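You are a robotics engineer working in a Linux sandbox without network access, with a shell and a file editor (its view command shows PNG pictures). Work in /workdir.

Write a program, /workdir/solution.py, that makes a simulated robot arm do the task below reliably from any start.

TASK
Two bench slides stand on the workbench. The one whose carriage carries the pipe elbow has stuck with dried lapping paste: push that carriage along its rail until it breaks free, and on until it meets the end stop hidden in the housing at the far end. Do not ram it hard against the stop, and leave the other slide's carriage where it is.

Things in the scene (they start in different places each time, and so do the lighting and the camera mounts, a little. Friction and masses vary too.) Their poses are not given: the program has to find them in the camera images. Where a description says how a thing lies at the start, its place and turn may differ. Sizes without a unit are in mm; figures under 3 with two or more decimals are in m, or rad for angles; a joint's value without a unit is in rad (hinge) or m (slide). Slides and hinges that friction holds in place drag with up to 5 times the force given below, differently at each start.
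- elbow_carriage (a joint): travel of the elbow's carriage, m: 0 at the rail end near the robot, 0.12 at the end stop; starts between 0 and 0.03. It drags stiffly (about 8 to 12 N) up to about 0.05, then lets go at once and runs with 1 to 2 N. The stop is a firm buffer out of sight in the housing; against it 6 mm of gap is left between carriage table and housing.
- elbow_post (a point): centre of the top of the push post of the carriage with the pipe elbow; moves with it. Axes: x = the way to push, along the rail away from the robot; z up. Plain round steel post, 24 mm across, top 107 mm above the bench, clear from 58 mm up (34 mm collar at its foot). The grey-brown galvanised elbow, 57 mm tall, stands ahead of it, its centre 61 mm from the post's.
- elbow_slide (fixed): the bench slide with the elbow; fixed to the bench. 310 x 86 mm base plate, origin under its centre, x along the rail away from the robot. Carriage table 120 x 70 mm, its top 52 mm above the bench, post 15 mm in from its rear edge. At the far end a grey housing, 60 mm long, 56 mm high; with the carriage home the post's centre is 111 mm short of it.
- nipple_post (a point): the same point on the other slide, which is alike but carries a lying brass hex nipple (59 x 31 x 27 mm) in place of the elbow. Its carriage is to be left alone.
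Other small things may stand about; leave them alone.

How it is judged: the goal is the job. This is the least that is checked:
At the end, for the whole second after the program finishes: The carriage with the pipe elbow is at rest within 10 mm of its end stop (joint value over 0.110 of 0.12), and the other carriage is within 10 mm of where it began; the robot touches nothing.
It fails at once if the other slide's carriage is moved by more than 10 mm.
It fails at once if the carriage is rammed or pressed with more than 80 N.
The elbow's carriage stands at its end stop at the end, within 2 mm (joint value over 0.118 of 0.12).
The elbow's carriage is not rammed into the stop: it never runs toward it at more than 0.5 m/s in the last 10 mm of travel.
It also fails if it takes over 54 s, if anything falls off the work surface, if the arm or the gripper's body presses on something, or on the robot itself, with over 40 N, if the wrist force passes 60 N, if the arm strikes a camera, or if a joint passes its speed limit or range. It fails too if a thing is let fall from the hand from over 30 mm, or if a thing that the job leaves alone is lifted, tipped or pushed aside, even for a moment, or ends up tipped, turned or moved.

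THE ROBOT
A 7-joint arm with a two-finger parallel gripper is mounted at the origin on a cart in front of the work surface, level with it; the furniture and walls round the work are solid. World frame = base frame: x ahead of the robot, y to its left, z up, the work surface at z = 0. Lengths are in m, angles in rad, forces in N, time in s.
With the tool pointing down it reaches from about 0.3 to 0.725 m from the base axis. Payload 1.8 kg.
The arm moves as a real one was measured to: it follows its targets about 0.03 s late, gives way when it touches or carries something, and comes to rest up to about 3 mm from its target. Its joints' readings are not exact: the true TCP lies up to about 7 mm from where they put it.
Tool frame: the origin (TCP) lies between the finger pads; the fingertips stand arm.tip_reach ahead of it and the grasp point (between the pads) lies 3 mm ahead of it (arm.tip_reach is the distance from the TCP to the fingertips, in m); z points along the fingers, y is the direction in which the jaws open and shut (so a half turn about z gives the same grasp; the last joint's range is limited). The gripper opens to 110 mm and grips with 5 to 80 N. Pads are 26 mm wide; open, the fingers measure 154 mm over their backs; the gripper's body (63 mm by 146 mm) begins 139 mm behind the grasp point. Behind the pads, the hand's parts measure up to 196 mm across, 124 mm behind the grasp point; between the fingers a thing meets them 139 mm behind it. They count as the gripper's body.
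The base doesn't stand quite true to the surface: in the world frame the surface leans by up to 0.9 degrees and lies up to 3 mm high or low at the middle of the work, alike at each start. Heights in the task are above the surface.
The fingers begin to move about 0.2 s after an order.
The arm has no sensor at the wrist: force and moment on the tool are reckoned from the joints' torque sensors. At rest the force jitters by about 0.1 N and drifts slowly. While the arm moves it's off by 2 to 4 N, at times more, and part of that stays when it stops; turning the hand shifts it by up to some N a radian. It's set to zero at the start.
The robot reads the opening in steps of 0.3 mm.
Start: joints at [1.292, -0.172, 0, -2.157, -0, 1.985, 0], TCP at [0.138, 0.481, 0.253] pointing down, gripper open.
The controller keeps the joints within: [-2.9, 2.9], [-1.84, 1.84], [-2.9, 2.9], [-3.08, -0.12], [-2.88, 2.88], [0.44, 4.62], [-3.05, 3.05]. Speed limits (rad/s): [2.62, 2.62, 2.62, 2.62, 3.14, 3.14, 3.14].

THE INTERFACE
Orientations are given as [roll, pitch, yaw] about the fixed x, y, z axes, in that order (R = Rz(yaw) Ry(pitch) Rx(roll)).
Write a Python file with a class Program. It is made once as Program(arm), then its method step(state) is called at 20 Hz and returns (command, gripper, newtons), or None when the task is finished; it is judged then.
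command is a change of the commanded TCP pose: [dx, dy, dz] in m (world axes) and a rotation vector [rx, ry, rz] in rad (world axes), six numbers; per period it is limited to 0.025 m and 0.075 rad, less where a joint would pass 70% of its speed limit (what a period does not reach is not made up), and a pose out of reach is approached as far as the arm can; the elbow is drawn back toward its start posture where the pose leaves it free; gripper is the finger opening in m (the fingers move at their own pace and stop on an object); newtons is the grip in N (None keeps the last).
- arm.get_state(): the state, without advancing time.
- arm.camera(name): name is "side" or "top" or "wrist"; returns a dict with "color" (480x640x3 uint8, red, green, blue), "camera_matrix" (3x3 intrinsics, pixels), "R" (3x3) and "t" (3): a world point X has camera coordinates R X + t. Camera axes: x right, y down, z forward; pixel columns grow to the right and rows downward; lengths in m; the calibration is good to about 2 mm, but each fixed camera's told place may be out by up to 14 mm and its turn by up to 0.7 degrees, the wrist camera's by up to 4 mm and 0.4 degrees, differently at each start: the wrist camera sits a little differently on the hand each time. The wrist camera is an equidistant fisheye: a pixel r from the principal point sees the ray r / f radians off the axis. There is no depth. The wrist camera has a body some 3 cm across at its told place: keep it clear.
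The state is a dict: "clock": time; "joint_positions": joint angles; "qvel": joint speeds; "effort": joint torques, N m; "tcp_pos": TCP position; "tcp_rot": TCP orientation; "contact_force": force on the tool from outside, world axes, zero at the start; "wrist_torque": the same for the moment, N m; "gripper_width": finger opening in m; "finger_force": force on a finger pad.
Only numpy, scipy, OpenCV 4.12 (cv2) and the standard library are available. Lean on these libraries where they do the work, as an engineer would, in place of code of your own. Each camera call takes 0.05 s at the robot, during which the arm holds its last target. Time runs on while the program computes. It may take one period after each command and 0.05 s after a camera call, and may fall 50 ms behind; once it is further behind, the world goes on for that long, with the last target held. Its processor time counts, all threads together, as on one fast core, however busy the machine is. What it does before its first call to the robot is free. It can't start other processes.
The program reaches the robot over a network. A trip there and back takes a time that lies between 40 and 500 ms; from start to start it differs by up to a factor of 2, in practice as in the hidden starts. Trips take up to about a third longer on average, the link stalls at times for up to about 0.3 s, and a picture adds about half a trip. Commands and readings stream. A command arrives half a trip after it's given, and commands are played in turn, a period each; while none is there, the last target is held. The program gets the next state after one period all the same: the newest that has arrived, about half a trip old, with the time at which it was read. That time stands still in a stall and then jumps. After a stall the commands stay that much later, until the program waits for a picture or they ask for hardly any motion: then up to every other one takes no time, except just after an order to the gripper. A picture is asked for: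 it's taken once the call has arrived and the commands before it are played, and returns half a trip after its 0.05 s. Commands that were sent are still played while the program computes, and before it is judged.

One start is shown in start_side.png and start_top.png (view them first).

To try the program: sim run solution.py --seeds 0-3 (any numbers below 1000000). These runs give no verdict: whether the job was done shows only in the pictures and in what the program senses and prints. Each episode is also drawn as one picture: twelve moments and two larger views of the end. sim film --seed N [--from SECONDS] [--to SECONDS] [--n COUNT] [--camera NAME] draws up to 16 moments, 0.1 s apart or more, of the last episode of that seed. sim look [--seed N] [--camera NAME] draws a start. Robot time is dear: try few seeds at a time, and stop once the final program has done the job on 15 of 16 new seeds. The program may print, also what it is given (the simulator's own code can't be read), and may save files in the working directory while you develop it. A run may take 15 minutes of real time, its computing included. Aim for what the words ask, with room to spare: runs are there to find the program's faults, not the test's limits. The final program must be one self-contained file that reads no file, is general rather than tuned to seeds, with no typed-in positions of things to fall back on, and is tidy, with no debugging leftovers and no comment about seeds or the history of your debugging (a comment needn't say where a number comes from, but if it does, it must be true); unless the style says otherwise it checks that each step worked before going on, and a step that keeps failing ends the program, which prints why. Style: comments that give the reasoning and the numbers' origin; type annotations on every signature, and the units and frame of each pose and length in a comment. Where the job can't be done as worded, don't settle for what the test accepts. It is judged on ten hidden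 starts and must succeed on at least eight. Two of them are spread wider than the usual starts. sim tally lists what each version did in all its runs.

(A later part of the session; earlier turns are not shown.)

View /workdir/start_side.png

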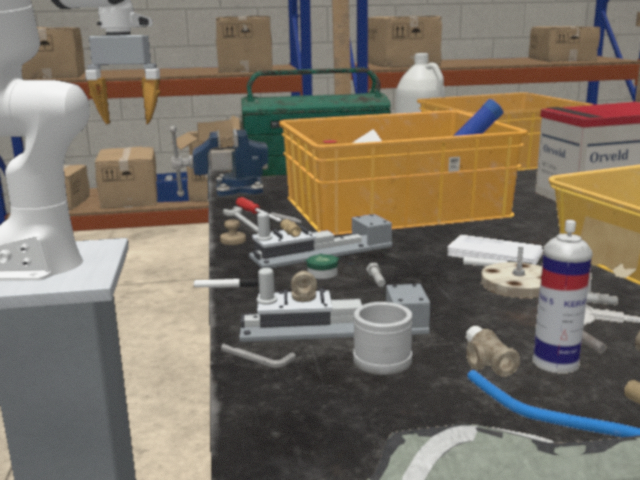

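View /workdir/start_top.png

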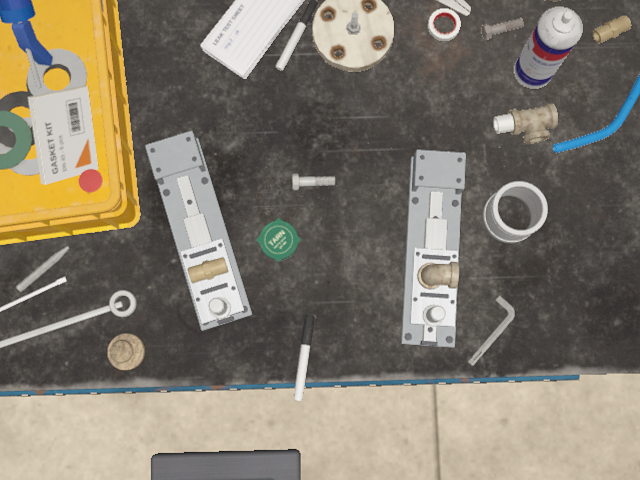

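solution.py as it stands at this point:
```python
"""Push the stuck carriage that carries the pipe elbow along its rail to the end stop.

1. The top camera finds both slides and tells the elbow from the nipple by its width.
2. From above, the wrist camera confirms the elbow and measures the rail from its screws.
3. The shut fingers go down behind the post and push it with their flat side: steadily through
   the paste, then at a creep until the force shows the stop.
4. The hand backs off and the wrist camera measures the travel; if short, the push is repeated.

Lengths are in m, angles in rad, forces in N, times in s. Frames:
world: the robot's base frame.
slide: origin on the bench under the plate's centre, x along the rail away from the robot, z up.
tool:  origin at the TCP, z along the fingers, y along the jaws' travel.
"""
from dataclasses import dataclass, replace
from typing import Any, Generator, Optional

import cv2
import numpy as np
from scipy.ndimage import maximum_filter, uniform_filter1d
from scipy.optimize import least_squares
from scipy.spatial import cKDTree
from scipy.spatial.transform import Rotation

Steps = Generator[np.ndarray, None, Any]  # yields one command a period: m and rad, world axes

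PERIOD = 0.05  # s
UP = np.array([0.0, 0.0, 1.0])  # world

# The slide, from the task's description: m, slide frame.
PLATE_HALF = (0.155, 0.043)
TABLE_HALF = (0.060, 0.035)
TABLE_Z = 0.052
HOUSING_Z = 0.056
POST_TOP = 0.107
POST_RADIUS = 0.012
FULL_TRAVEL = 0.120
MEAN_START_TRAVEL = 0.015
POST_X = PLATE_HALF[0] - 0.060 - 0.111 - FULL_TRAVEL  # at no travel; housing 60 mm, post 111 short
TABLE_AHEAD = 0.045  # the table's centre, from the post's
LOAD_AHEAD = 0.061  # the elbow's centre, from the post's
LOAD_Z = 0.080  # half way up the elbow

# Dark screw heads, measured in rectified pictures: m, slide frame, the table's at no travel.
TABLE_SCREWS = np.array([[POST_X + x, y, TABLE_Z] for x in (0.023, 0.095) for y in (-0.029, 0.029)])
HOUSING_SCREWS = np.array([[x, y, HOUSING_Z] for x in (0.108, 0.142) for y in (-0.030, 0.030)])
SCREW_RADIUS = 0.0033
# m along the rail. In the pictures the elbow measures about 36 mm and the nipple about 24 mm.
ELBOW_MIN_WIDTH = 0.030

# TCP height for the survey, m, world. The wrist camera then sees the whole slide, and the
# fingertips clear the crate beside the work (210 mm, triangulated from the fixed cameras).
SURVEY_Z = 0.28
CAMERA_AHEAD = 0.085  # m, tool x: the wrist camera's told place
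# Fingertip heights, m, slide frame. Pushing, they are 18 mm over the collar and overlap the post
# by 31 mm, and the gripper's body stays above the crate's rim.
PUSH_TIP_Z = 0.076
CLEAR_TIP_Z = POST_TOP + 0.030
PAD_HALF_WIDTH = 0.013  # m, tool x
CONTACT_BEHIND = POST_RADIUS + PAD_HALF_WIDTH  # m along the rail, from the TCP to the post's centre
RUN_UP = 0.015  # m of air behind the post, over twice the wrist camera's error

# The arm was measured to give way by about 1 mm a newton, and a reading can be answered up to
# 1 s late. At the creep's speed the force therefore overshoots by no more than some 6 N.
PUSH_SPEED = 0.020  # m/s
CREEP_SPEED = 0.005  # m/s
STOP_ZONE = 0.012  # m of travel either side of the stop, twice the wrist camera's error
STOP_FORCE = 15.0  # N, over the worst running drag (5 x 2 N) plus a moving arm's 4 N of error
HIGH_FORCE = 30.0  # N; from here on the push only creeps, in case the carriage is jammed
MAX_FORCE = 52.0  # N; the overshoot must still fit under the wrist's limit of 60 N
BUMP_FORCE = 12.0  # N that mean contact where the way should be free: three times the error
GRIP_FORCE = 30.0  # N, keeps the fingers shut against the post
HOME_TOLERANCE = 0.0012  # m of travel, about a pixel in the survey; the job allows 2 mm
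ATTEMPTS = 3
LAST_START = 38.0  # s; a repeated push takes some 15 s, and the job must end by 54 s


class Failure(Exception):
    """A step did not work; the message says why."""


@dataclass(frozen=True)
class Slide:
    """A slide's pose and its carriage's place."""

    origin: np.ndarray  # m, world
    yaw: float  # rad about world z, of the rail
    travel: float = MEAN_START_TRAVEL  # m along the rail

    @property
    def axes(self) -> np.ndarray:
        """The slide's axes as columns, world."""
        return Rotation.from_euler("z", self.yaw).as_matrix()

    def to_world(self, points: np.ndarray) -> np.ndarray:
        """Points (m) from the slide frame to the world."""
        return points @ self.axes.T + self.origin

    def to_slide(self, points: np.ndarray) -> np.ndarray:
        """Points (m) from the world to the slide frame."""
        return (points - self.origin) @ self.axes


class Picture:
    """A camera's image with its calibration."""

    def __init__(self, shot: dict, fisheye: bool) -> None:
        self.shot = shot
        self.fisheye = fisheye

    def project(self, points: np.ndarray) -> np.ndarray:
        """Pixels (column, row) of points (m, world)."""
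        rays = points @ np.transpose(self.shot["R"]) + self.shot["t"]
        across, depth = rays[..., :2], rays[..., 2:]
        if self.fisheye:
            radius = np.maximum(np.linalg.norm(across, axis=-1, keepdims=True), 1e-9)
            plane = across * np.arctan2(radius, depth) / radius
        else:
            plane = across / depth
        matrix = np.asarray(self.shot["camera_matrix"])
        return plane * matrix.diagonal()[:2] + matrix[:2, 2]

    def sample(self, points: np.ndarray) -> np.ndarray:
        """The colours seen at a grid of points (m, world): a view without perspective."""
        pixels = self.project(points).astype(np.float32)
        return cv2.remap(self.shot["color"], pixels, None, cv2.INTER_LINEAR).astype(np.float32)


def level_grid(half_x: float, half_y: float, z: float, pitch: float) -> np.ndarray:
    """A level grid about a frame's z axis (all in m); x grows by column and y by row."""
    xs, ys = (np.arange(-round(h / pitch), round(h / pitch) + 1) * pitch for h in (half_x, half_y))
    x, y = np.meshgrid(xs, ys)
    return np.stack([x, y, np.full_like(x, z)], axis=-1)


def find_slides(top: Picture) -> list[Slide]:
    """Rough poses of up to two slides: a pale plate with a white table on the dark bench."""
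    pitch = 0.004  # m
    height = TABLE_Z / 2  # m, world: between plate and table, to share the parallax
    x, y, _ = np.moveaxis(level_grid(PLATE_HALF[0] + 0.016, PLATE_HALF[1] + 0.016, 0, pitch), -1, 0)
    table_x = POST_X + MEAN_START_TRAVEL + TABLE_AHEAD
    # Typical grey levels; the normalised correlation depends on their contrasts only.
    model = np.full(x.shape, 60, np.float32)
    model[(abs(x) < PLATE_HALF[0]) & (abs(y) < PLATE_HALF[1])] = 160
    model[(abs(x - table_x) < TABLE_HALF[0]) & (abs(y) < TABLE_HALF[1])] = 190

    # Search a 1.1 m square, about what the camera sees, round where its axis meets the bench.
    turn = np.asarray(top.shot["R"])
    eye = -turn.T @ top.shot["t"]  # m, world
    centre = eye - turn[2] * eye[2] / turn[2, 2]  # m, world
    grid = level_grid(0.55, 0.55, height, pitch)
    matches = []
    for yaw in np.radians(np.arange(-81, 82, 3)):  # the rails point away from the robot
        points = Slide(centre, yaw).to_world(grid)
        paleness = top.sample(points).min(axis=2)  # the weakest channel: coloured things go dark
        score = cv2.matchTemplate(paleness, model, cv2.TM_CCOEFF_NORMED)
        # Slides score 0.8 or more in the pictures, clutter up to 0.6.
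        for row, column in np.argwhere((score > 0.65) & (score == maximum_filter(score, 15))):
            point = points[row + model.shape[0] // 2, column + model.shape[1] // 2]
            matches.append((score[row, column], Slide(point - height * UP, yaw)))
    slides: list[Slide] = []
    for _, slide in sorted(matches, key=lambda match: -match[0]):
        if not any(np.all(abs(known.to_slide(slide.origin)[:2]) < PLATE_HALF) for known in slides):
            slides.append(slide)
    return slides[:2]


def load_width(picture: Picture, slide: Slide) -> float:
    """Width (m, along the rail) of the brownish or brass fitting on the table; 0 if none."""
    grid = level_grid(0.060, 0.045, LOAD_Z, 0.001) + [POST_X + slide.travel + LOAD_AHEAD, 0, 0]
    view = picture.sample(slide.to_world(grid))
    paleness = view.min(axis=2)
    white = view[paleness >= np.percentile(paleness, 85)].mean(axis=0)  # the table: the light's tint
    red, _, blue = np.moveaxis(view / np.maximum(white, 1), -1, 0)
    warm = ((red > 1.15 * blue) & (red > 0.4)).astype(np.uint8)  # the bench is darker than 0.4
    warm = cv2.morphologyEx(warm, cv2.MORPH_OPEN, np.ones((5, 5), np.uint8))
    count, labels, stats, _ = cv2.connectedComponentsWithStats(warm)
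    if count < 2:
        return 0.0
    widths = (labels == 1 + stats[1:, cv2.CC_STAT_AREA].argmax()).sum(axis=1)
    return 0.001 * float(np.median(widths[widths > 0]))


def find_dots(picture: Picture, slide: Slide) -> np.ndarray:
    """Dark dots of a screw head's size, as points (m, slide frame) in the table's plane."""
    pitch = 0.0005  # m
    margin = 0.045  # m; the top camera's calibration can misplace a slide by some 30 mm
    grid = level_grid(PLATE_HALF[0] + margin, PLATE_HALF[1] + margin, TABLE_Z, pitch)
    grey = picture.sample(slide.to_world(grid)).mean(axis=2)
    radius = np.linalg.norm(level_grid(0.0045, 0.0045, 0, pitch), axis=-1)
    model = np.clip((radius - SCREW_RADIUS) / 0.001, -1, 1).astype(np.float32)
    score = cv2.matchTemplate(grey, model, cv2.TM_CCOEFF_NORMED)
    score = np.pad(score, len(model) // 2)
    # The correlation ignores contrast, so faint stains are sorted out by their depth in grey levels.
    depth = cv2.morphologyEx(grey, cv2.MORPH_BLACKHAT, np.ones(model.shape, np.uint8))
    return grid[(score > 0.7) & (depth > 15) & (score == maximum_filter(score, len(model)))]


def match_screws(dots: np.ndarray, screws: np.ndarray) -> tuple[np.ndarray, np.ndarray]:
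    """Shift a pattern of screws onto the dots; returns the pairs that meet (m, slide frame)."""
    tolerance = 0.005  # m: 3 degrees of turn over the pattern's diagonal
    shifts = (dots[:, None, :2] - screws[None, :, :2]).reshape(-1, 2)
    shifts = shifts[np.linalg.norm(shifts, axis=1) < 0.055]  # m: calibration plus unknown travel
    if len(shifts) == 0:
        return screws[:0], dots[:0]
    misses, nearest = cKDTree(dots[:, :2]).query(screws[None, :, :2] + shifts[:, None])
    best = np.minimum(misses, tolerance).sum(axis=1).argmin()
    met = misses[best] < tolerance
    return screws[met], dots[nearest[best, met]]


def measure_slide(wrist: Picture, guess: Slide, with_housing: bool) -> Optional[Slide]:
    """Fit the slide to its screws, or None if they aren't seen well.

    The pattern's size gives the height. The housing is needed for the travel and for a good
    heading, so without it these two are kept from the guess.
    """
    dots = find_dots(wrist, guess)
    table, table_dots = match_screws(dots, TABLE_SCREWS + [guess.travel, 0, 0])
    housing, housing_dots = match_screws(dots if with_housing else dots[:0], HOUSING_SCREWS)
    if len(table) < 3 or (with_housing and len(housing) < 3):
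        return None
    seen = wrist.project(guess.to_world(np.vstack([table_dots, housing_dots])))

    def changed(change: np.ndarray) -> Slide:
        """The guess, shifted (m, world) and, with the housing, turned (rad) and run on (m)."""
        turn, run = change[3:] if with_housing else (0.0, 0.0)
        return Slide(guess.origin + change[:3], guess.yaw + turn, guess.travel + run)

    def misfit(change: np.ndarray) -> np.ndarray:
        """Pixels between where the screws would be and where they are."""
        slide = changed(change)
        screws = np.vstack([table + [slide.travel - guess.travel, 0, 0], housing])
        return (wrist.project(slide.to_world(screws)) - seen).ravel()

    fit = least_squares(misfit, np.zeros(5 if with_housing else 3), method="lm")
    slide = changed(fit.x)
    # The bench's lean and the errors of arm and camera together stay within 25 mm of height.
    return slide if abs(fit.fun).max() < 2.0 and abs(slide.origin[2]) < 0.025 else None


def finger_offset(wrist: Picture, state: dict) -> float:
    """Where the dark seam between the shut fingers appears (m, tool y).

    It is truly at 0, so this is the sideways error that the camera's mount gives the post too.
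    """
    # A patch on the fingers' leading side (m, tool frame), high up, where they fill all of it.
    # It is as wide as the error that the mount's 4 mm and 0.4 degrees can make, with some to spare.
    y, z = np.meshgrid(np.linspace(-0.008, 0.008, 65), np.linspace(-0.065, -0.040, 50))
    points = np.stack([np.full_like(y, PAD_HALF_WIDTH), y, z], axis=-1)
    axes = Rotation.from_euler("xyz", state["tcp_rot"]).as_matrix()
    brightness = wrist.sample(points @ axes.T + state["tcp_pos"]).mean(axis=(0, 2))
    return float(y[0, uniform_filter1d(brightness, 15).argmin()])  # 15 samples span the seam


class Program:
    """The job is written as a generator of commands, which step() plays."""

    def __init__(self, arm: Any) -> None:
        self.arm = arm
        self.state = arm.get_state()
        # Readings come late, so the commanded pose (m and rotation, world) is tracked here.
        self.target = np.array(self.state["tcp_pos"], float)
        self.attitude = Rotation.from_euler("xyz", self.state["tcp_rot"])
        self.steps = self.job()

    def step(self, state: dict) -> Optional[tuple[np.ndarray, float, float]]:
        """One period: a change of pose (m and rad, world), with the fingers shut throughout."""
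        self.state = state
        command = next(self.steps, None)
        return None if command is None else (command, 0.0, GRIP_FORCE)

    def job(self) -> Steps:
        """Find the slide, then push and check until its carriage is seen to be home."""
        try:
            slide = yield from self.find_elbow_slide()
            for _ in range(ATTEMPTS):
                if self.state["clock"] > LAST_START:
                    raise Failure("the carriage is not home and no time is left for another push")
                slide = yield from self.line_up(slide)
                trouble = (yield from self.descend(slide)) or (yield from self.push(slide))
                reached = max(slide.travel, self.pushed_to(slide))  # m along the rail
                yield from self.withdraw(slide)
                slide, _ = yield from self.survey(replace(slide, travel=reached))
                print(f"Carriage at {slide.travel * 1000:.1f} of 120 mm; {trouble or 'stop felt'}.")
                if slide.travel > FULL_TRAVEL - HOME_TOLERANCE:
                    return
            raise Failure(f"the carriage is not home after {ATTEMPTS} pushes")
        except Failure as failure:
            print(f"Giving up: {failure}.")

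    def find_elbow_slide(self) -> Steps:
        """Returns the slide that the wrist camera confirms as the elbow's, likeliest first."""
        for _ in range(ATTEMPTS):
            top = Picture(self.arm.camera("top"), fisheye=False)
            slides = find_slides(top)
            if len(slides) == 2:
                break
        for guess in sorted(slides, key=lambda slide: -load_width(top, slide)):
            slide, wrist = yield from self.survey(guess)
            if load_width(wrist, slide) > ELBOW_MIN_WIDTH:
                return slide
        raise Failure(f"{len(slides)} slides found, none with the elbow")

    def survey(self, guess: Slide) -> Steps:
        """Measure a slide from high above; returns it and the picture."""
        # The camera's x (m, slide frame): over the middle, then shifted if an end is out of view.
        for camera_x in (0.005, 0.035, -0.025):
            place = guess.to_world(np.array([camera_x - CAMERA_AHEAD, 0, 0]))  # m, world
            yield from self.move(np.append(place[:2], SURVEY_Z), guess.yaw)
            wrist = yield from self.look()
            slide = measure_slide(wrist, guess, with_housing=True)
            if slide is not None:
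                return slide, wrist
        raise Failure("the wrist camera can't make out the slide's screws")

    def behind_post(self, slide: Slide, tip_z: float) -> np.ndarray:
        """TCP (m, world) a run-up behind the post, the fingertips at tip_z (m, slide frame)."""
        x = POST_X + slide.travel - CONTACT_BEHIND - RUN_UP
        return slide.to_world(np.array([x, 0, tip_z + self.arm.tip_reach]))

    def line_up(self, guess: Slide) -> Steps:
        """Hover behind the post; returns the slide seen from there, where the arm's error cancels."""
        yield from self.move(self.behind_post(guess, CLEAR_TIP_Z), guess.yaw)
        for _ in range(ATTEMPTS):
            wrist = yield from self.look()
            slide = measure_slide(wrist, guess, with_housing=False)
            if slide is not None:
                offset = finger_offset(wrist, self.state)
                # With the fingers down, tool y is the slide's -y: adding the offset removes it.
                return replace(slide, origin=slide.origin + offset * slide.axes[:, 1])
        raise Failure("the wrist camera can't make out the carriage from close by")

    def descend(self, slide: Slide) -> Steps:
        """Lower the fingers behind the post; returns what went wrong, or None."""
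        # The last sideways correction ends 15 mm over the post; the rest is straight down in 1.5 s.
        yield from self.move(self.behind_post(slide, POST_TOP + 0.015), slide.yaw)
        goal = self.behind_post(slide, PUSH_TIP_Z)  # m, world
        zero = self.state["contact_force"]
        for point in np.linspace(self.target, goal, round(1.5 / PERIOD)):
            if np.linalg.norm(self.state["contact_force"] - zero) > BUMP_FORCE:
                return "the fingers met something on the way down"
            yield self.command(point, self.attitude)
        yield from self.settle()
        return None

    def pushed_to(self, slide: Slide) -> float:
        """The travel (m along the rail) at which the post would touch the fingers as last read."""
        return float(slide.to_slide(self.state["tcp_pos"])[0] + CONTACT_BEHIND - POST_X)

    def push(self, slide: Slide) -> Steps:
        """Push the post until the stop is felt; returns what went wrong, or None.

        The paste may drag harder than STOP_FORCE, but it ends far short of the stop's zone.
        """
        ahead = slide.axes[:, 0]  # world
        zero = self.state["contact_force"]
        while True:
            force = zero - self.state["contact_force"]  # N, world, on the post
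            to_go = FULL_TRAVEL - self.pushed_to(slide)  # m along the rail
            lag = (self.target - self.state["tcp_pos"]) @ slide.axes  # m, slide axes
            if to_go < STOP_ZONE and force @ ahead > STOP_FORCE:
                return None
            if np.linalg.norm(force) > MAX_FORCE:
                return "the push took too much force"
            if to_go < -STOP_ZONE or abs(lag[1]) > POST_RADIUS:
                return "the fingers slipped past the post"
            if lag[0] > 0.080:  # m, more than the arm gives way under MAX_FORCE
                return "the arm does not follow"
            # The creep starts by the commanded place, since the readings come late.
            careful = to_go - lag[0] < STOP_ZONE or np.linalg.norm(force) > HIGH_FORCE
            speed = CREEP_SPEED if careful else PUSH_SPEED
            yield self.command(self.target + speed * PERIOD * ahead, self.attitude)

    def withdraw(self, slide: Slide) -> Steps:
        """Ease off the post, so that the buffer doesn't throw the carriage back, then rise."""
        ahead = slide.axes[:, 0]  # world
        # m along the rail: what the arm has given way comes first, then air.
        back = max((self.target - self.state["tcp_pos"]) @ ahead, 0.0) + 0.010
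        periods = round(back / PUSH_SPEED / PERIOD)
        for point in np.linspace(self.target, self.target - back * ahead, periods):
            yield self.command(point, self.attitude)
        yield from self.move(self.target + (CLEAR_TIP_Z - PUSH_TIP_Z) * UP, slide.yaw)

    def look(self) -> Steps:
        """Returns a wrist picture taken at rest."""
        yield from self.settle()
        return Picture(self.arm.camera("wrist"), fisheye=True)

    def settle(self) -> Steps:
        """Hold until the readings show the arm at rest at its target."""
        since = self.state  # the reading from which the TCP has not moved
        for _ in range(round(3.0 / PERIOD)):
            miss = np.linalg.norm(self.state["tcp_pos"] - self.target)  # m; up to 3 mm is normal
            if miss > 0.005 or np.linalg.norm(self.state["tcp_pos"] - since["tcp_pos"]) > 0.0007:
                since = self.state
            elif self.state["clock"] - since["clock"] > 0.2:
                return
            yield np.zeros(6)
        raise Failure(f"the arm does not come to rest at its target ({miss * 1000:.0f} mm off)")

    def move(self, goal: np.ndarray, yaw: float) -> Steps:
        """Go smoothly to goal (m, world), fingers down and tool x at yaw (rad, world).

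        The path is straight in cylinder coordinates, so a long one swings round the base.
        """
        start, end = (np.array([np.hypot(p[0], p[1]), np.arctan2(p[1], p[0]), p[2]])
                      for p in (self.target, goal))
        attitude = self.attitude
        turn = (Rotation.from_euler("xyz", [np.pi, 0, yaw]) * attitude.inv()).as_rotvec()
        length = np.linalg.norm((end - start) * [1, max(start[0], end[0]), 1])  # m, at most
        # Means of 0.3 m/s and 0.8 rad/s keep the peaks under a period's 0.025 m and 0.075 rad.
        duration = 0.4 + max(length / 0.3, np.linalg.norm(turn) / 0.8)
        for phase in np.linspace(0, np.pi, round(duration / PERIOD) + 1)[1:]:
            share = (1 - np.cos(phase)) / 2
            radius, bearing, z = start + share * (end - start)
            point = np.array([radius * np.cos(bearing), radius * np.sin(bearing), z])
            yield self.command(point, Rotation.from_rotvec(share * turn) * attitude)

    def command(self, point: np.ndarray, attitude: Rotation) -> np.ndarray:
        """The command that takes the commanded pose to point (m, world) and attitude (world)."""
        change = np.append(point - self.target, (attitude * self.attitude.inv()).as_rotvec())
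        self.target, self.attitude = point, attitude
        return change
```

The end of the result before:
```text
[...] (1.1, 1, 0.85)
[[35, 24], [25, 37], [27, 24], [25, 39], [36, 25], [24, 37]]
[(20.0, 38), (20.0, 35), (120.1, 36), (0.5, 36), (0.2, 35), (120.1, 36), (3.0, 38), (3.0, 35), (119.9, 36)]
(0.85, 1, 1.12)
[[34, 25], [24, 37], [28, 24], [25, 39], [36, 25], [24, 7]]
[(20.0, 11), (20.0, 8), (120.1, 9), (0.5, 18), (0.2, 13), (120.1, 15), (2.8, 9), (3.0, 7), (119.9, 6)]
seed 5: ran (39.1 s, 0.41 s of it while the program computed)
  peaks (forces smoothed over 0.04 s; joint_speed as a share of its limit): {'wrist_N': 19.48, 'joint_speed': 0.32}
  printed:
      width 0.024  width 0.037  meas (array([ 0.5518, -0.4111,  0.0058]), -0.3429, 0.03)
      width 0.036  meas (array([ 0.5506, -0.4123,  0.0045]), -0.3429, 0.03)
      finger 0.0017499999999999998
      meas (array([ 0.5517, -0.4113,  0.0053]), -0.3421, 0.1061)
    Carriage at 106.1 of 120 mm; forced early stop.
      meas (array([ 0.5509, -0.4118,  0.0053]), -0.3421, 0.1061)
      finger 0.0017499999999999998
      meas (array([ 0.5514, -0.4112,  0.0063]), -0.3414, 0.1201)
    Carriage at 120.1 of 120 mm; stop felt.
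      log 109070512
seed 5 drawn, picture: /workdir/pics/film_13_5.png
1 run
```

```bash
cd /workdir; python3 - <<'E'
s=open('solution.py').read()
i=s.index('    view = picture.sample(slide.to_world(grid))\n    paleness'); j=s.index('\n\ndef find_dots')
s=s[:i]+'''    view = cv2.GaussianBlur(picture.sample(slide.to_world(grid)), (0, 0), 1.0)
    paleness = view.min(axis=2)
    white = view[paleness >= np.percentile(paleness, 85)].mean(axis=0)  # the table: the light's tint
    red, _, blue = np.moveaxis(view / np.maximum(white, 1), -1, 0)
    # Both fittings are warmer in colour than the slide's greys, and lighter than the bench.
    warm = ((red - blue > 0.07) & (red > 0.4)).astype(np.uint8)
    warm = cv2.morphologyEx(warm, cv2.MORPH_OPEN, np.ones((3, 3), np.uint8))
    outlines, _ = cv2.findContours(warm, cv2.RETR_EXTERNAL, cv2.CHAIN_APPROX_SIMPLE)
    if not outlines:
        return 0.0
    # Glare can bleach the fitting's middle, so its convex hull is measured.
    hull = cv2.convexHull(max(outlines, key=cv2.contourArea))
    widths = cv2.fillConvexPoly(np.zeros_like(warm), hull, 1).sum(axis=1)
    return 0.001 * float(np.percentile(widths[widths > 0], 60))
'''.replace("np.percentile(widths[widths > 0], 60)","np.median(widths[widths > 0])")+s[j:]
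open('solution.py','w').write(s)
E
cat > stress.py <<'E'
from solution import *
import pickle,glob
rng=np.random.default_rng(0)
def mod(c,g): return dict(c,color=np.clip(c['color']*np.array(g)+rng.normal(0,3,c['color'].shape),0,255).astype('u1'))
for g in [(1,1,1),(.5,.5,.5),(1.2,1.2,1.2),(1.35,1.35,1.35),(1.1,1,.85),(.85,1,1.12)]:
  print(g)
  print([[round(load_width(p,s)*1000) for s in find_slides(p)] for p in [Picture(mod(pickle.load(open(f,'rb'))['top'],g),False) for f in sorted(glob.glob('data/start*'))]])
  o=[]
  for f in sorted(glob.glob('data/run*')):
    for c,gs,h,r in pickle.load(open(f,'rb'))[2][:1]:
      p=Picture(mod(c,g),True); s=measure_slide(p,Slide(*gs),h); o.append(s and round(load_width(p,s)*1000))
  print(o)
E
python3 stress.py
```

```text
(1, 1, 1)
[[40, 28], [28, 42], [40, 28], [29, 42], [42, 28], [27, 41]]
[41, 41, 41, 41, 41]
(0.5, 0.5, 0.5)
[[39, 28], [28, 42], [40, 28], [28, 42], [41, 28], [28, 41]]
[40, 41, 41, 41, 41]
(1.2, 1.2, 1.2)
[[40, 28], [28, 41], [40, 27], [28, 42], [41, 28], [28, 41]]
[41, 40, 41, 42, 41]
(1.35, 1.35, 1.35)
[[41, 28], [28, 42], [40, 28], [28, 43], [42, 28], [28, 41]]
[41, 41, 42, 41, 42]
(1.1, 1, 0.85)
[[40, 28], [29, 42], [40, 28], [28, 42], [42, 29], [29, 42]]
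[42, 42, 43, 42, 44]
(0.85, 1, 1.12)
[[40, 28], [28, 42], [40, 28], [28, 42], [41, 28], [27, 39]]
[38, 39, 39, 39, 38]
```

```bash
cd /workdir; sed -i 's/measures about 36 mm and the nipple about 24 mm/measures about 41 mm and the nipple about 28 mm/; s/^ELBOW_MIN_WIDTH = 0.030/ELBOW_MIN_WIDTH = 0.034/' solution.py; sed -n '235,420p' solution.py; sim run solution.py --seeds 100-103
```

```text
        screws = np.vstack([table + [slide.travel - guess.travel, 0, 0], housing])
        return (wrist.project(slide.to_world(screws)) - seen).ravel()

    fit = least_squares(misfit, np.zeros(5 if with_housing else 3), method="lm")
    slide = changed(fit.x)
    # The bench's lean and the errors of arm and camera together stay within 25 mm of height.
    return slide if abs(fit.fun).max() < 2.0 and abs(slide.origin[2]) < 0.025 else None


def finger_offset(wrist: Picture, state: dict) -> float:
    """Where the dark seam between the shut fingers appears (m, tool y).

    It is truly at 0, so this is the sideways error that the camera's mount gives the post too.
    """
    # A patch on the fingers' leading side (m, tool frame), high up, where they fill all of it.
    # It is as wide as the error that the mount's 4 mm and 0.4 degrees can make, with some to spare.
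    y, z = np.meshgrid(np.linspace(-0.008, 0.008, 65), np.linspace(-0.065, -0.040, 50))
    points = np.stack([np.full_like(y, PAD_HALF_WIDTH), y, z], axis=-1)
    axes = Rotation.from_euler("xyz", state["tcp_rot"]).as_matrix()
    brightness = wrist.sample(points @ axes.T + state["tcp_pos"]).mean(axis=(0, 2))
    return float(y[0, uniform_filter1d(brightness, 15).argmin()])  # 15 samples span the seam


class Program:
    """The job is written as a generator of commands, which step() plays."""

    def __init__(self, arm: Any) -> None:
        self.arm = arm
        self.state = arm.get_state()
        # Readings come late, so the commanded pose (m and rotation, world) is tracked here.
        self.target = np.array(self.state["tcp_pos"], float)
        self.attitude = Rotation.from_euler("xyz", self.state["tcp_rot"])
        self.steps = self.job()

    def step(self, state: dict) -> Optional[tuple[np.ndarray, float, float]]:
        """One period: a change of pose (m and rad, world), with the fingers shut throughout."""
        self.state = state
        command = next(self.steps, None)
        return None if command is None else (command, 0.0, GRIP_FORCE)

    def job(self) -> Steps:
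        """Find the slide, then push and check until its carriage is seen to be home."""
        try:
            slide = yield from self.find_elbow_slide()
            for _ in range(ATTEMPTS):
                if self.state["clock"] > LAST_START:
                    raise Failure("the carriage is not home and no time is left for another push")
                slide = yield from self.line_up(slide)
                trouble = (yield from self.descend(slide)) or (yield from self.push(slide))
                reached = max(slide.travel, self.pushed_to(slide))  # m along the rail
                yield from self.withdraw(slide)
                slide, _ = yield from self.survey(replace(slide, travel=reached))
                print(f"Carriage at {slide.travel * 1000:.1f} of 120 mm; {trouble or 'stop felt'}.")
                if slide.travel > FULL_TRAVEL - HOME_TOLERANCE:
                    return
            raise Failure(f"the carriage is not home after {ATTEMPTS} pushes")
        except Failure as failure:
            print(f"Giving up: {failure}.")

    def find_elbow_slide(self) -> Steps:
        """Returns the slide that the wrist camera confirms as the elbow's, likeliest first."""
        for _ in range(ATTEMPTS):
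            top = Picture(self.arm.camera("top"), fisheye=False)
            slides = find_slides(top)
            if len(slides) == 2:
                break
        for guess in sorted(slides, key=lambda slide: -load_width(top, slide)):
            slide, wrist = yield from self.survey(guess)
            if load_width(wrist, slide) > ELBOW_MIN_WIDTH:
                return slide
        raise Failure(f"{len(slides)} slides found, none with the elbow")

    def survey(self, guess: Slide) -> Steps:
        """Measure a slide from high above; returns it and the picture."""
        # The camera's x (m, slide frame): over the middle, then shifted if an end is out of view.
        for camera_x in (0.005, 0.035, -0.025):
            place = guess.to_world(np.array([camera_x - CAMERA_AHEAD, 0, 0]))  # m, world
            yield from self.move(np.append(place[:2], SURVEY_Z), guess.yaw)
            wrist = yield from self.look()
            slide = measure_slide(wrist, guess, with_housing=True)
            if slide is not None:
                return slide, wrist
        raise Failure("the wrist camera can't make out the slide's screws")

    def behind_post(self, slide: Slide, tip_z: float) -> np.ndarray:
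        """TCP (m, world) a run-up behind the post, the fingertips at tip_z (m, slide frame)."""
        x = POST_X + slide.travel - CONTACT_BEHIND - RUN_UP
        return slide.to_world(np.array([x, 0, tip_z + self.arm.tip_reach]))

    def line_up(self, guess: Slide) -> Steps:
        """Hover behind the post; returns the slide seen from there, where the arm's error cancels."""
        yield from self.move(self.behind_post(guess, CLEAR_TIP_Z), guess.yaw)
        for _ in range(ATTEMPTS):
            wrist = yield from self.look()
            slide = measure_slide(wrist, guess, with_housing=False)
            if slide is not None:
                offset = finger_offset(wrist, self.state)
                # With the fingers down, tool y is the slide's -y: adding the offset removes it.
                return replace(slide, origin=slide.origin + offset * slide.axes[:, 1])
        raise Failure("the wrist camera can't make out the carriage from close by")

    def descend(self, slide: Slide) -> Steps:
        """Lower the fingers behind the post; returns what went wrong, or None."""
        # The last sideways correction ends 15 mm over the post; the rest is straight down in 1.5 s.
        yield from self.move(self.behind_post(slide, POST_TOP + 0.015), slide.yaw)
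        goal = self.behind_post(slide, PUSH_TIP_Z)  # m, world
        zero = self.state["contact_force"]
        for point in np.linspace(self.target, goal, round(1.5 / PERIOD)):
            if np.linalg.norm(self.state["contact_force"] - zero) > BUMP_FORCE:
                return "the fingers met something on the way down"
            yield self.command(point, self.attitude)
        yield from self.settle()
        return None

    def pushed_to(self, slide: Slide) -> float:
        """The travel (m along the rail) at which the post would touch the fingers as last read."""
        return float(slide.to_slide(self.state["tcp_pos"])[0] + CONTACT_BEHIND - POST_X)

    def push(self, slide: Slide) -> Steps:
        """Push the post until the stop is felt; returns what went wrong, or None.

        The paste may drag harder than STOP_FORCE, but it ends far short of the stop's zone.
        """
        ahead = slide.axes[:, 0]  # world
        zero = self.state["contact_force"]
        while True:
            force = zero - self.state["contact_force"]  # N, world, on the post
            to_go = FULL_TRAVEL - self.pushed_to(slide)  # m along the rail
            lag = (self.target - self.state["tcp_pos"]) @ slide.axes  # m, slide axes
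            if to_go < STOP_ZONE and force @ ahead > STOP_FORCE:
                return None
            if np.linalg.norm(force) > MAX_FORCE:
                return "the push took too much force"
            if to_go < -STOP_ZONE or abs(lag[1]) > POST_RADIUS:
                return "the fingers slipped past the post"
            if lag[0] > 0.080:  # m, more than the arm gives way under MAX_FORCE
                return "the arm does not follow"
            # The creep starts by the commanded place, since the readings come late.
            careful = to_go - lag[0] < STOP_ZONE or np.linalg.norm(force) > HIGH_FORCE
            speed = CREEP_SPEED if careful else PUSH_SPEED
            yield self.command(self.target + speed * PERIOD * ahead, self.attitude)

    def withdraw(self, slide: Slide) -> Steps:
        """Ease off the post, so that the buffer doesn't throw the carriage back, then rise."""
        ahead = slide.axes[:, 0]  # world
        # m along the rail: what the arm has given way comes first, then air.
        back = max((self.target - self.state["tcp_pos"]) @ ahead, 0.0) + 0.010
        periods = round(back / PUSH_SPEED / PERIOD)
        for point in np.linspace(self.target, self.target - back * ahead, periods):
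            yield self.command(point, self.attitude)
        yield from self.move(self.target + (CLEAR_TIP_Z - PUSH_TIP_Z) * UP, slide.yaw)

    def look(self) -> Steps:
        """Returns a wrist picture taken at rest."""
        yield from self.settle()
        return Picture(self.arm.camera("wrist"), fisheye=True)

    def settle(self) -> Steps:
        """Hold until the readings show the arm at rest at its target."""
        since = self.state  # the reading from which the TCP has not moved
        for _ in range(round(3.0 / PERIOD)):
            miss = np.linalg.norm(self.state["tcp_pos"] - self.target)  # m; up to 3 mm is normal
            if miss > 0.005 or np.linalg.norm(self.state["tcp_pos"] - since["tcp_pos"]) > 0.0007:
                since = self.state
            elif self.state["clock"] - since["clock"] > 0.2:
                return
            yield np.zeros(6)
        raise Failure(f"the arm does not come to rest at its target ({miss * 1000:.0f} mm off)")

    def move(self, goal: np.ndarray, yaw: float) -> Steps:
        """Go smoothly to goal (m, world), fingers down and tool x at yaw (rad, world).

        The path is straight in cylinder coordinates, so a long one swings round the base.
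        """
        start, end = (np.array([np.hypot(p[0], p[1]), np.arctan2(p[1], p[0]), p[2]])
                      for p in (self.target, goal))
        attitude = self.attitude
        turn = (Rotation.from_euler("xyz", [np.pi, 0, yaw]) * attitude.inv()).as_rotvec()
        length = np.linalg.norm((end - start) * [1, max(start[0], end[0]), 1])  # m, at most
        # Means of 0.3 m/s and 0.8 rad/s keep the peaks under a period's 0.025 m and 0.075 rad.
        duration = 0.4 + max(length / 0.3, np.linalg.norm(turn) / 0.8)
        for phase in np.linspace(0, np.pi, round(duration / PERIOD) + 1)[1:]:
            share = (1 - np.cos(phase)) / 2
            radius, bearing, z = start + share * (end - start)
            point = np.array([radius * np.cos(bearing), radius * np.sin(bearing), z])
            yield self.command(point, Rotation.from_rotvec(share * turn) * attitude)
seed 100: ran (29.28 s, 0.84 s of it while the program computed)
  peaks (forces smoothed over 0.04 s; joint_speed as a share of its limit): {'wrist_N': 17.76, 'joint_speed': 0.39}
  printed:
    Carriage at 120.2 of 120 mm; stop felt.
seed 101: ran (28.52 s, 0.34 s of it while the program computed)
  peaks (forces smoothed over 0.04 s; joint_speed as a share of its limit): {'wrist_N': 17.58, 'joint_speed': 0.24}
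  printed:
    Carriage at 120.1 of 120 mm; stop felt.
seed 102: ran (27.67 s, 0.41 s of it while the program computed)
  peaks (forces smoothed over 0.04 s; joint_speed as a share of its limit): {'wrist_N': 18.53, 'joint_speed': 0.37}
  printed:
    Carriage at 120.0 of 120 mm; stop felt.
seed 103: ran (28.77 s, 0.42 s of it while the program computed)
  peaks (forces smoothed over 0.04 s; joint_speed as a share of its limit): {'wrist_N': 17.16, 'joint_speed': 0.28}
  printed:
    Carriage at 120.0 of 120 mm; stop felt.
seed 100 drawn, picture: /workdir/pics/film_17_100.png
seed 101 drawn, picture: /workdir/pics/film_17_101.png
seed 102 drawn, picture: /workdir/pics/film_17_102.png
seed 103 drawn, picture: /workdir/pics/film_17_103.png
4 run
```

```bash
cd /workdir; sim run solution.py --seeds 104-109
```

```text
seed 104: ran (27.44 s, 0.38 s of it while the program computed)
  peaks (forces smoothed over 0.04 s; joint_speed as a share of its limit): {'wrist_N': 19.48, 'joint_speed': 0.29}
  printed:
    Carriage at 120.0 of 120 mm; stop felt.
seed 105: ran (27.19 s, 0.38 s of it while the program computed)
  peaks (forces smoothed over 0.04 s; joint_speed as a share of its limit): {'wrist_N': 18.93, 'joint_speed': 0.39}
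  printed:
    Carriage at 120.1 of 120 mm; stop felt.
seed 106: ran (28.82 s, 0.51 s of it while the program computed)
  peaks (forces smoothed over 0.04 s; joint_speed as a share of its limit): {'wrist_N': 16.71, 'joint_speed': 0.33}
  printed:
    Carriage at 119.9 of 120 mm; stop felt.
seed 107: ran (27.01 s, 0.42 s of it while the program computed)
  peaks (forces smoothed over 0.04 s; joint_speed as a share of its limit): {'wrist_N': 20.11, 'joint_speed': 0.31}
  printed:
    Carriage at 119.9 of 120 mm; stop felt.
seed 108: ran (26.52 s, 0.47 s of it while the program computed)
  peaks (forces smoothed over 0.04 s; joint_speed as a share of its limit): {'wrist_N': 17.04, 'joint_speed': 0.34}
  printed:
    Carriage at 120.3 of 120 mm; stop felt.
seed 109: ran (28.69 s, 0.44 s of it while the program computed)
  peaks (forces smoothed over 0.04 s; joint_speed as a share of its limit): {'wrist_N': 18.56, 'joint_speed': 0.34}
  printed:
    Carriage at 120.1 of 120 mm; stop felt.
seed 104 drawn, picture: /workdir/pics/film_23_104.png
seed 105 drawn, picture: /workdir/pics/film_23_105.png
seed 106 drawn, picture: /workdir/pics/film_23_106.png
seed 107 drawn, picture: /workdir/pics/film_23_107.png
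seed 108 drawn, picture: /workdir/pics/film_23_108.png
seed 109 drawn, picture: /workdir/pics/film_23_109.png
6 run
```

```bash
cd /workdir; sim run solution.py --seeds 110-115; sim tally; python3 -c "
import cv2,glob,numpy as np
a=[cv2.imread(glob.glob(f'pics/film_*_{s}.png')[0])[675:1005,100:600] for s in range(100,116)]
cv2.imwrite('m.png',np.vstack([np.hstack(a[i:i+4]) for i in range(0,16,4)]))"
```

View /workdir/m.png

```text
seed 110: ran (27.18 s, 0.38 s of it while the program computed)
  peaks (forces smoothed over 0.04 s; joint_speed as a share of its limit): {'wrist_N': 16.56, 'joint_speed': 0.3}
  printed:
    Carriage at 119.7 of 120 mm; stop felt.
seed 111: ran (27.52 s, 0.47 s of it while the program computed)
  peaks (forces smoothed over 0.04 s; joint_speed as a share of its limit): {'wrist_N': 17.08, 'joint_speed': 0.38}
  printed:
    Carriage at 120.0 of 120 mm; stop felt.
seed 112: ran (26.98 s, 0.72 s of it while the program computed)
  peaks (forces smoothed over 0.04 s; joint_speed as a share of its limit): {'wrist_N': 19.44, 'joint_speed': 0.34}
  printed:
    Carriage at 120.2 of 120 mm; stop felt.
seed 113: ran (24.76 s, 0.45 s of it while the program computed)
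  peaks (forces smoothed over 0.04 s; joint_speed as a share of its limit): {'wrist_N': 15.79, 'joint_speed': 0.39}
  printed:
    Carriage at 120.0 of 120 mm; stop felt.
seed 114: ran (29.02 s, 0.43 s of it while the program computed)
  peaks (forces smoothed over 0.04 s; joint_speed as a share of its limit): {'wrist_N': 16.74, 'joint_speed': 0.37}
  printed:
    Carriage at 120.1 of 120 mm; stop felt.
seed 115: ran (29.06 s, 0.58 s of it while the program computed)
  peaks (forces smoothed over 0.04 s; joint_speed as a share of its limit): {'wrist_N': 18.52, 'joint_speed': 0.38}
  printed:
    Carriage at 119.9 of 120 mm; stop felt.
seed 110 drawn, picture: /workdir/pics/film_29_110.png
seed 111 drawn, picture: /workdir/pics/film_29_111.png
seed 112 drawn, picture: /workdir/pics/film_29_112.png
seed 113 drawn, picture: /workdir/pics/film_29_113.png
seed 114 drawn, picture: /workdir/pics/film_29_114.png
seed 115 drawn, picture: /workdir/pics/film_29_115.png
6 run
version 1, grab.py: 6 runs, on seeds 1-6; peak wrist force 0 N, highest fall 0 mm, largest shift of a thing to be left alone 0 mm
version 2, hover.py: 1 runs, on seeds 4; peak wrist force 2 N, highest fall 0 mm, largest shift of a thing to be left alone 0 mm
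version 3, dev.py: 1 runs, on seeds 4; peak wrist force 2 N, highest fall 0 mm, largest shift of a thing to be left alone 0 mm
version 4, dev.py: 1 runs, on seeds 4; peak wrist force 17 N, highest fall 0 mm, largest shift of a thing to be left alone 0 mm
version 5, dev.py: 3 runs, on seeds 1-3; peak wrist force 18 N, highest fall 0 mm, largest shift of a thing to be left alone 0 mm
version 6, dev.py: 1 runs, on seeds 5; peak wrist force 20 N, highest fall 0 mm, largest shift of a thing to be left alone 0 mm
version 7, solution.py as it stands: 16 runs, on seeds 100-115; peak wrist force 20 N, highest fall 0 mm, largest shift of a thing to be left alone 0 mm
```

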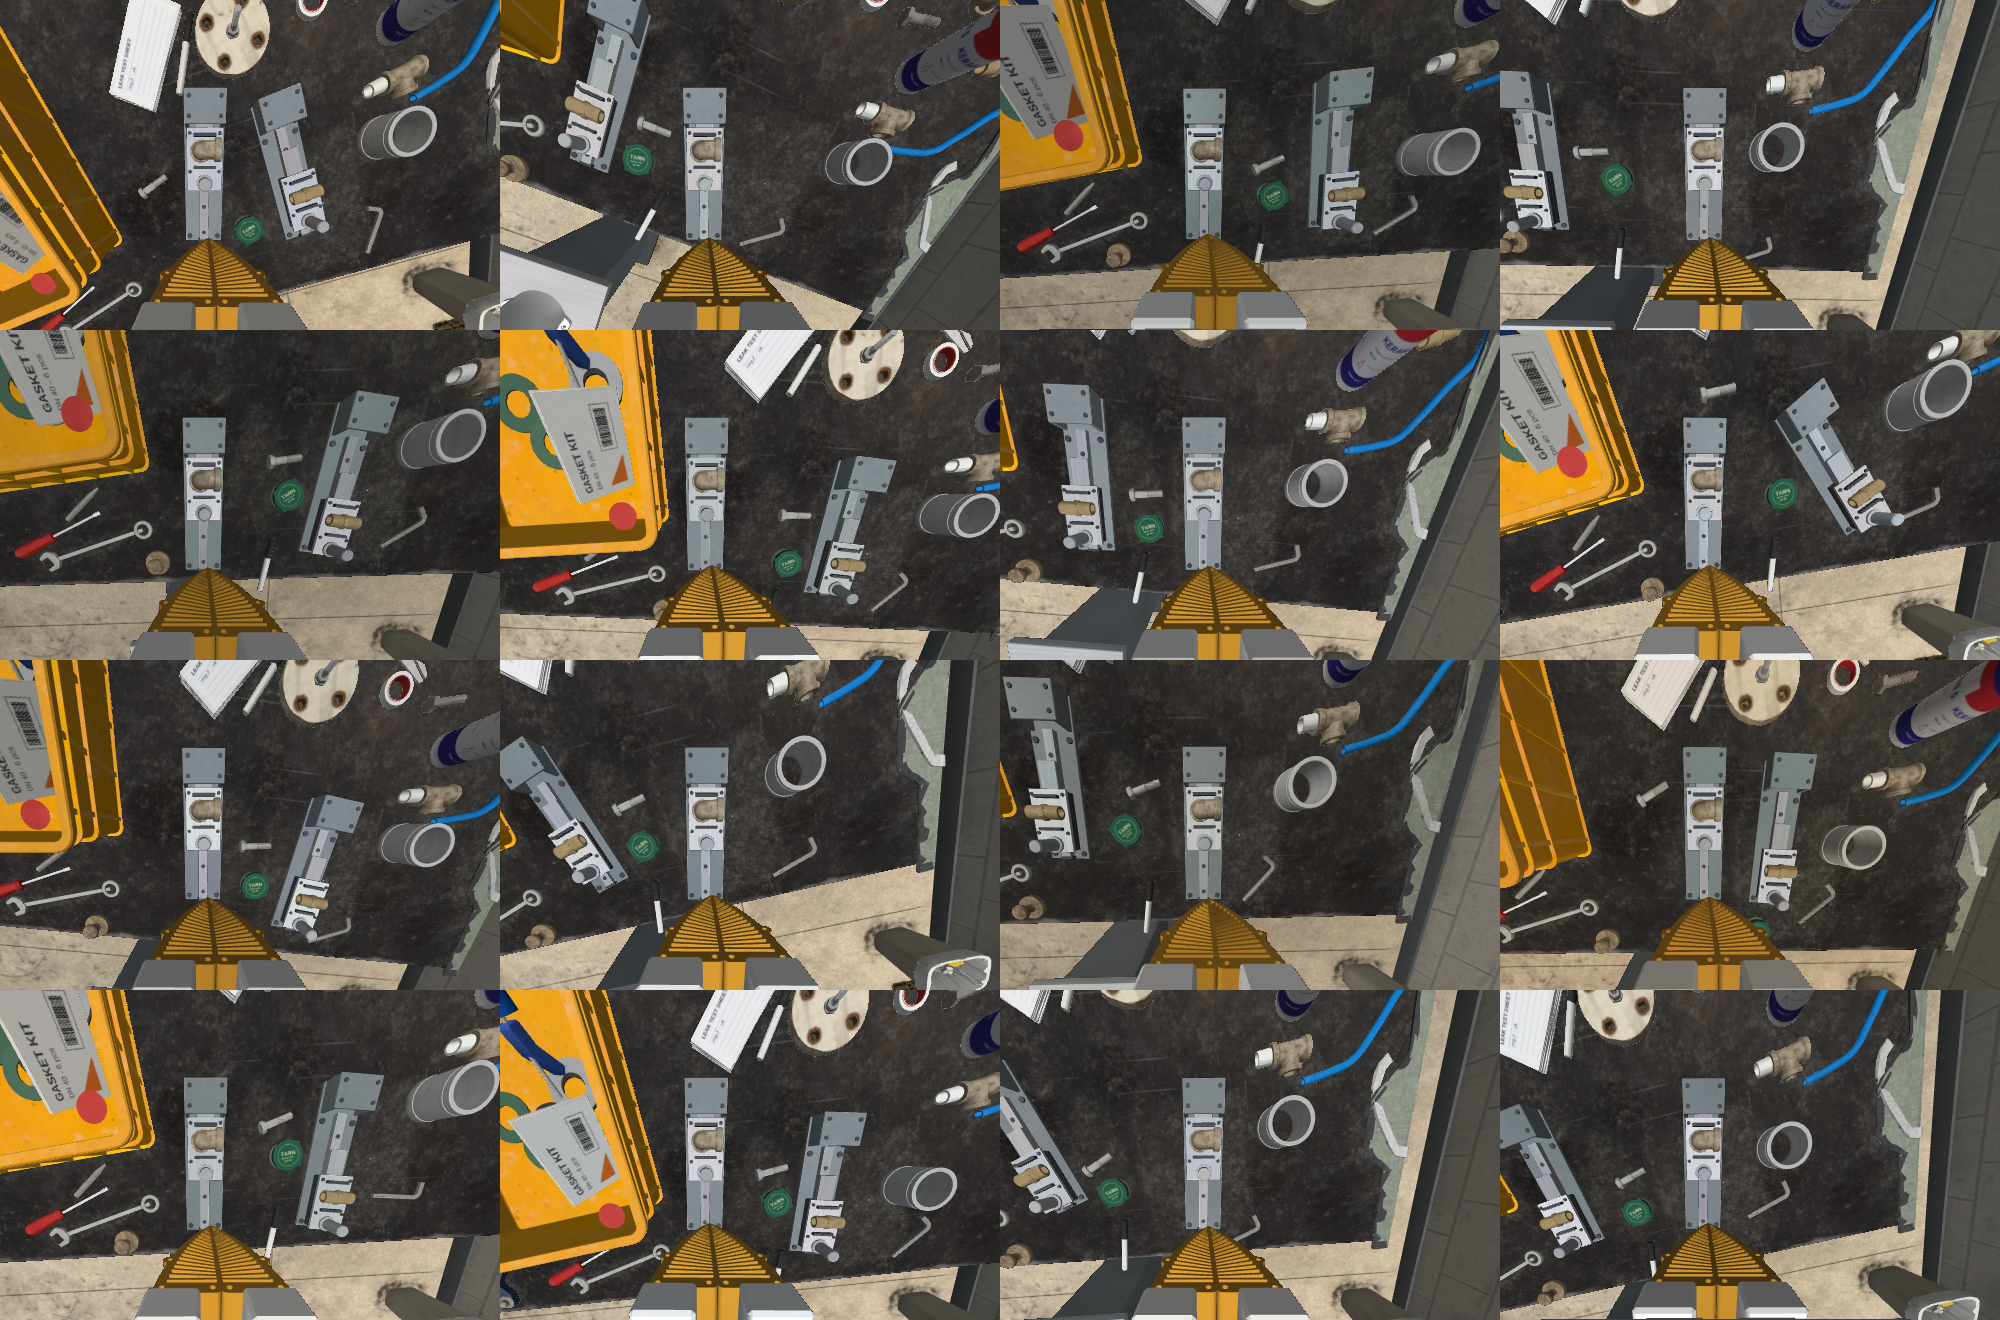

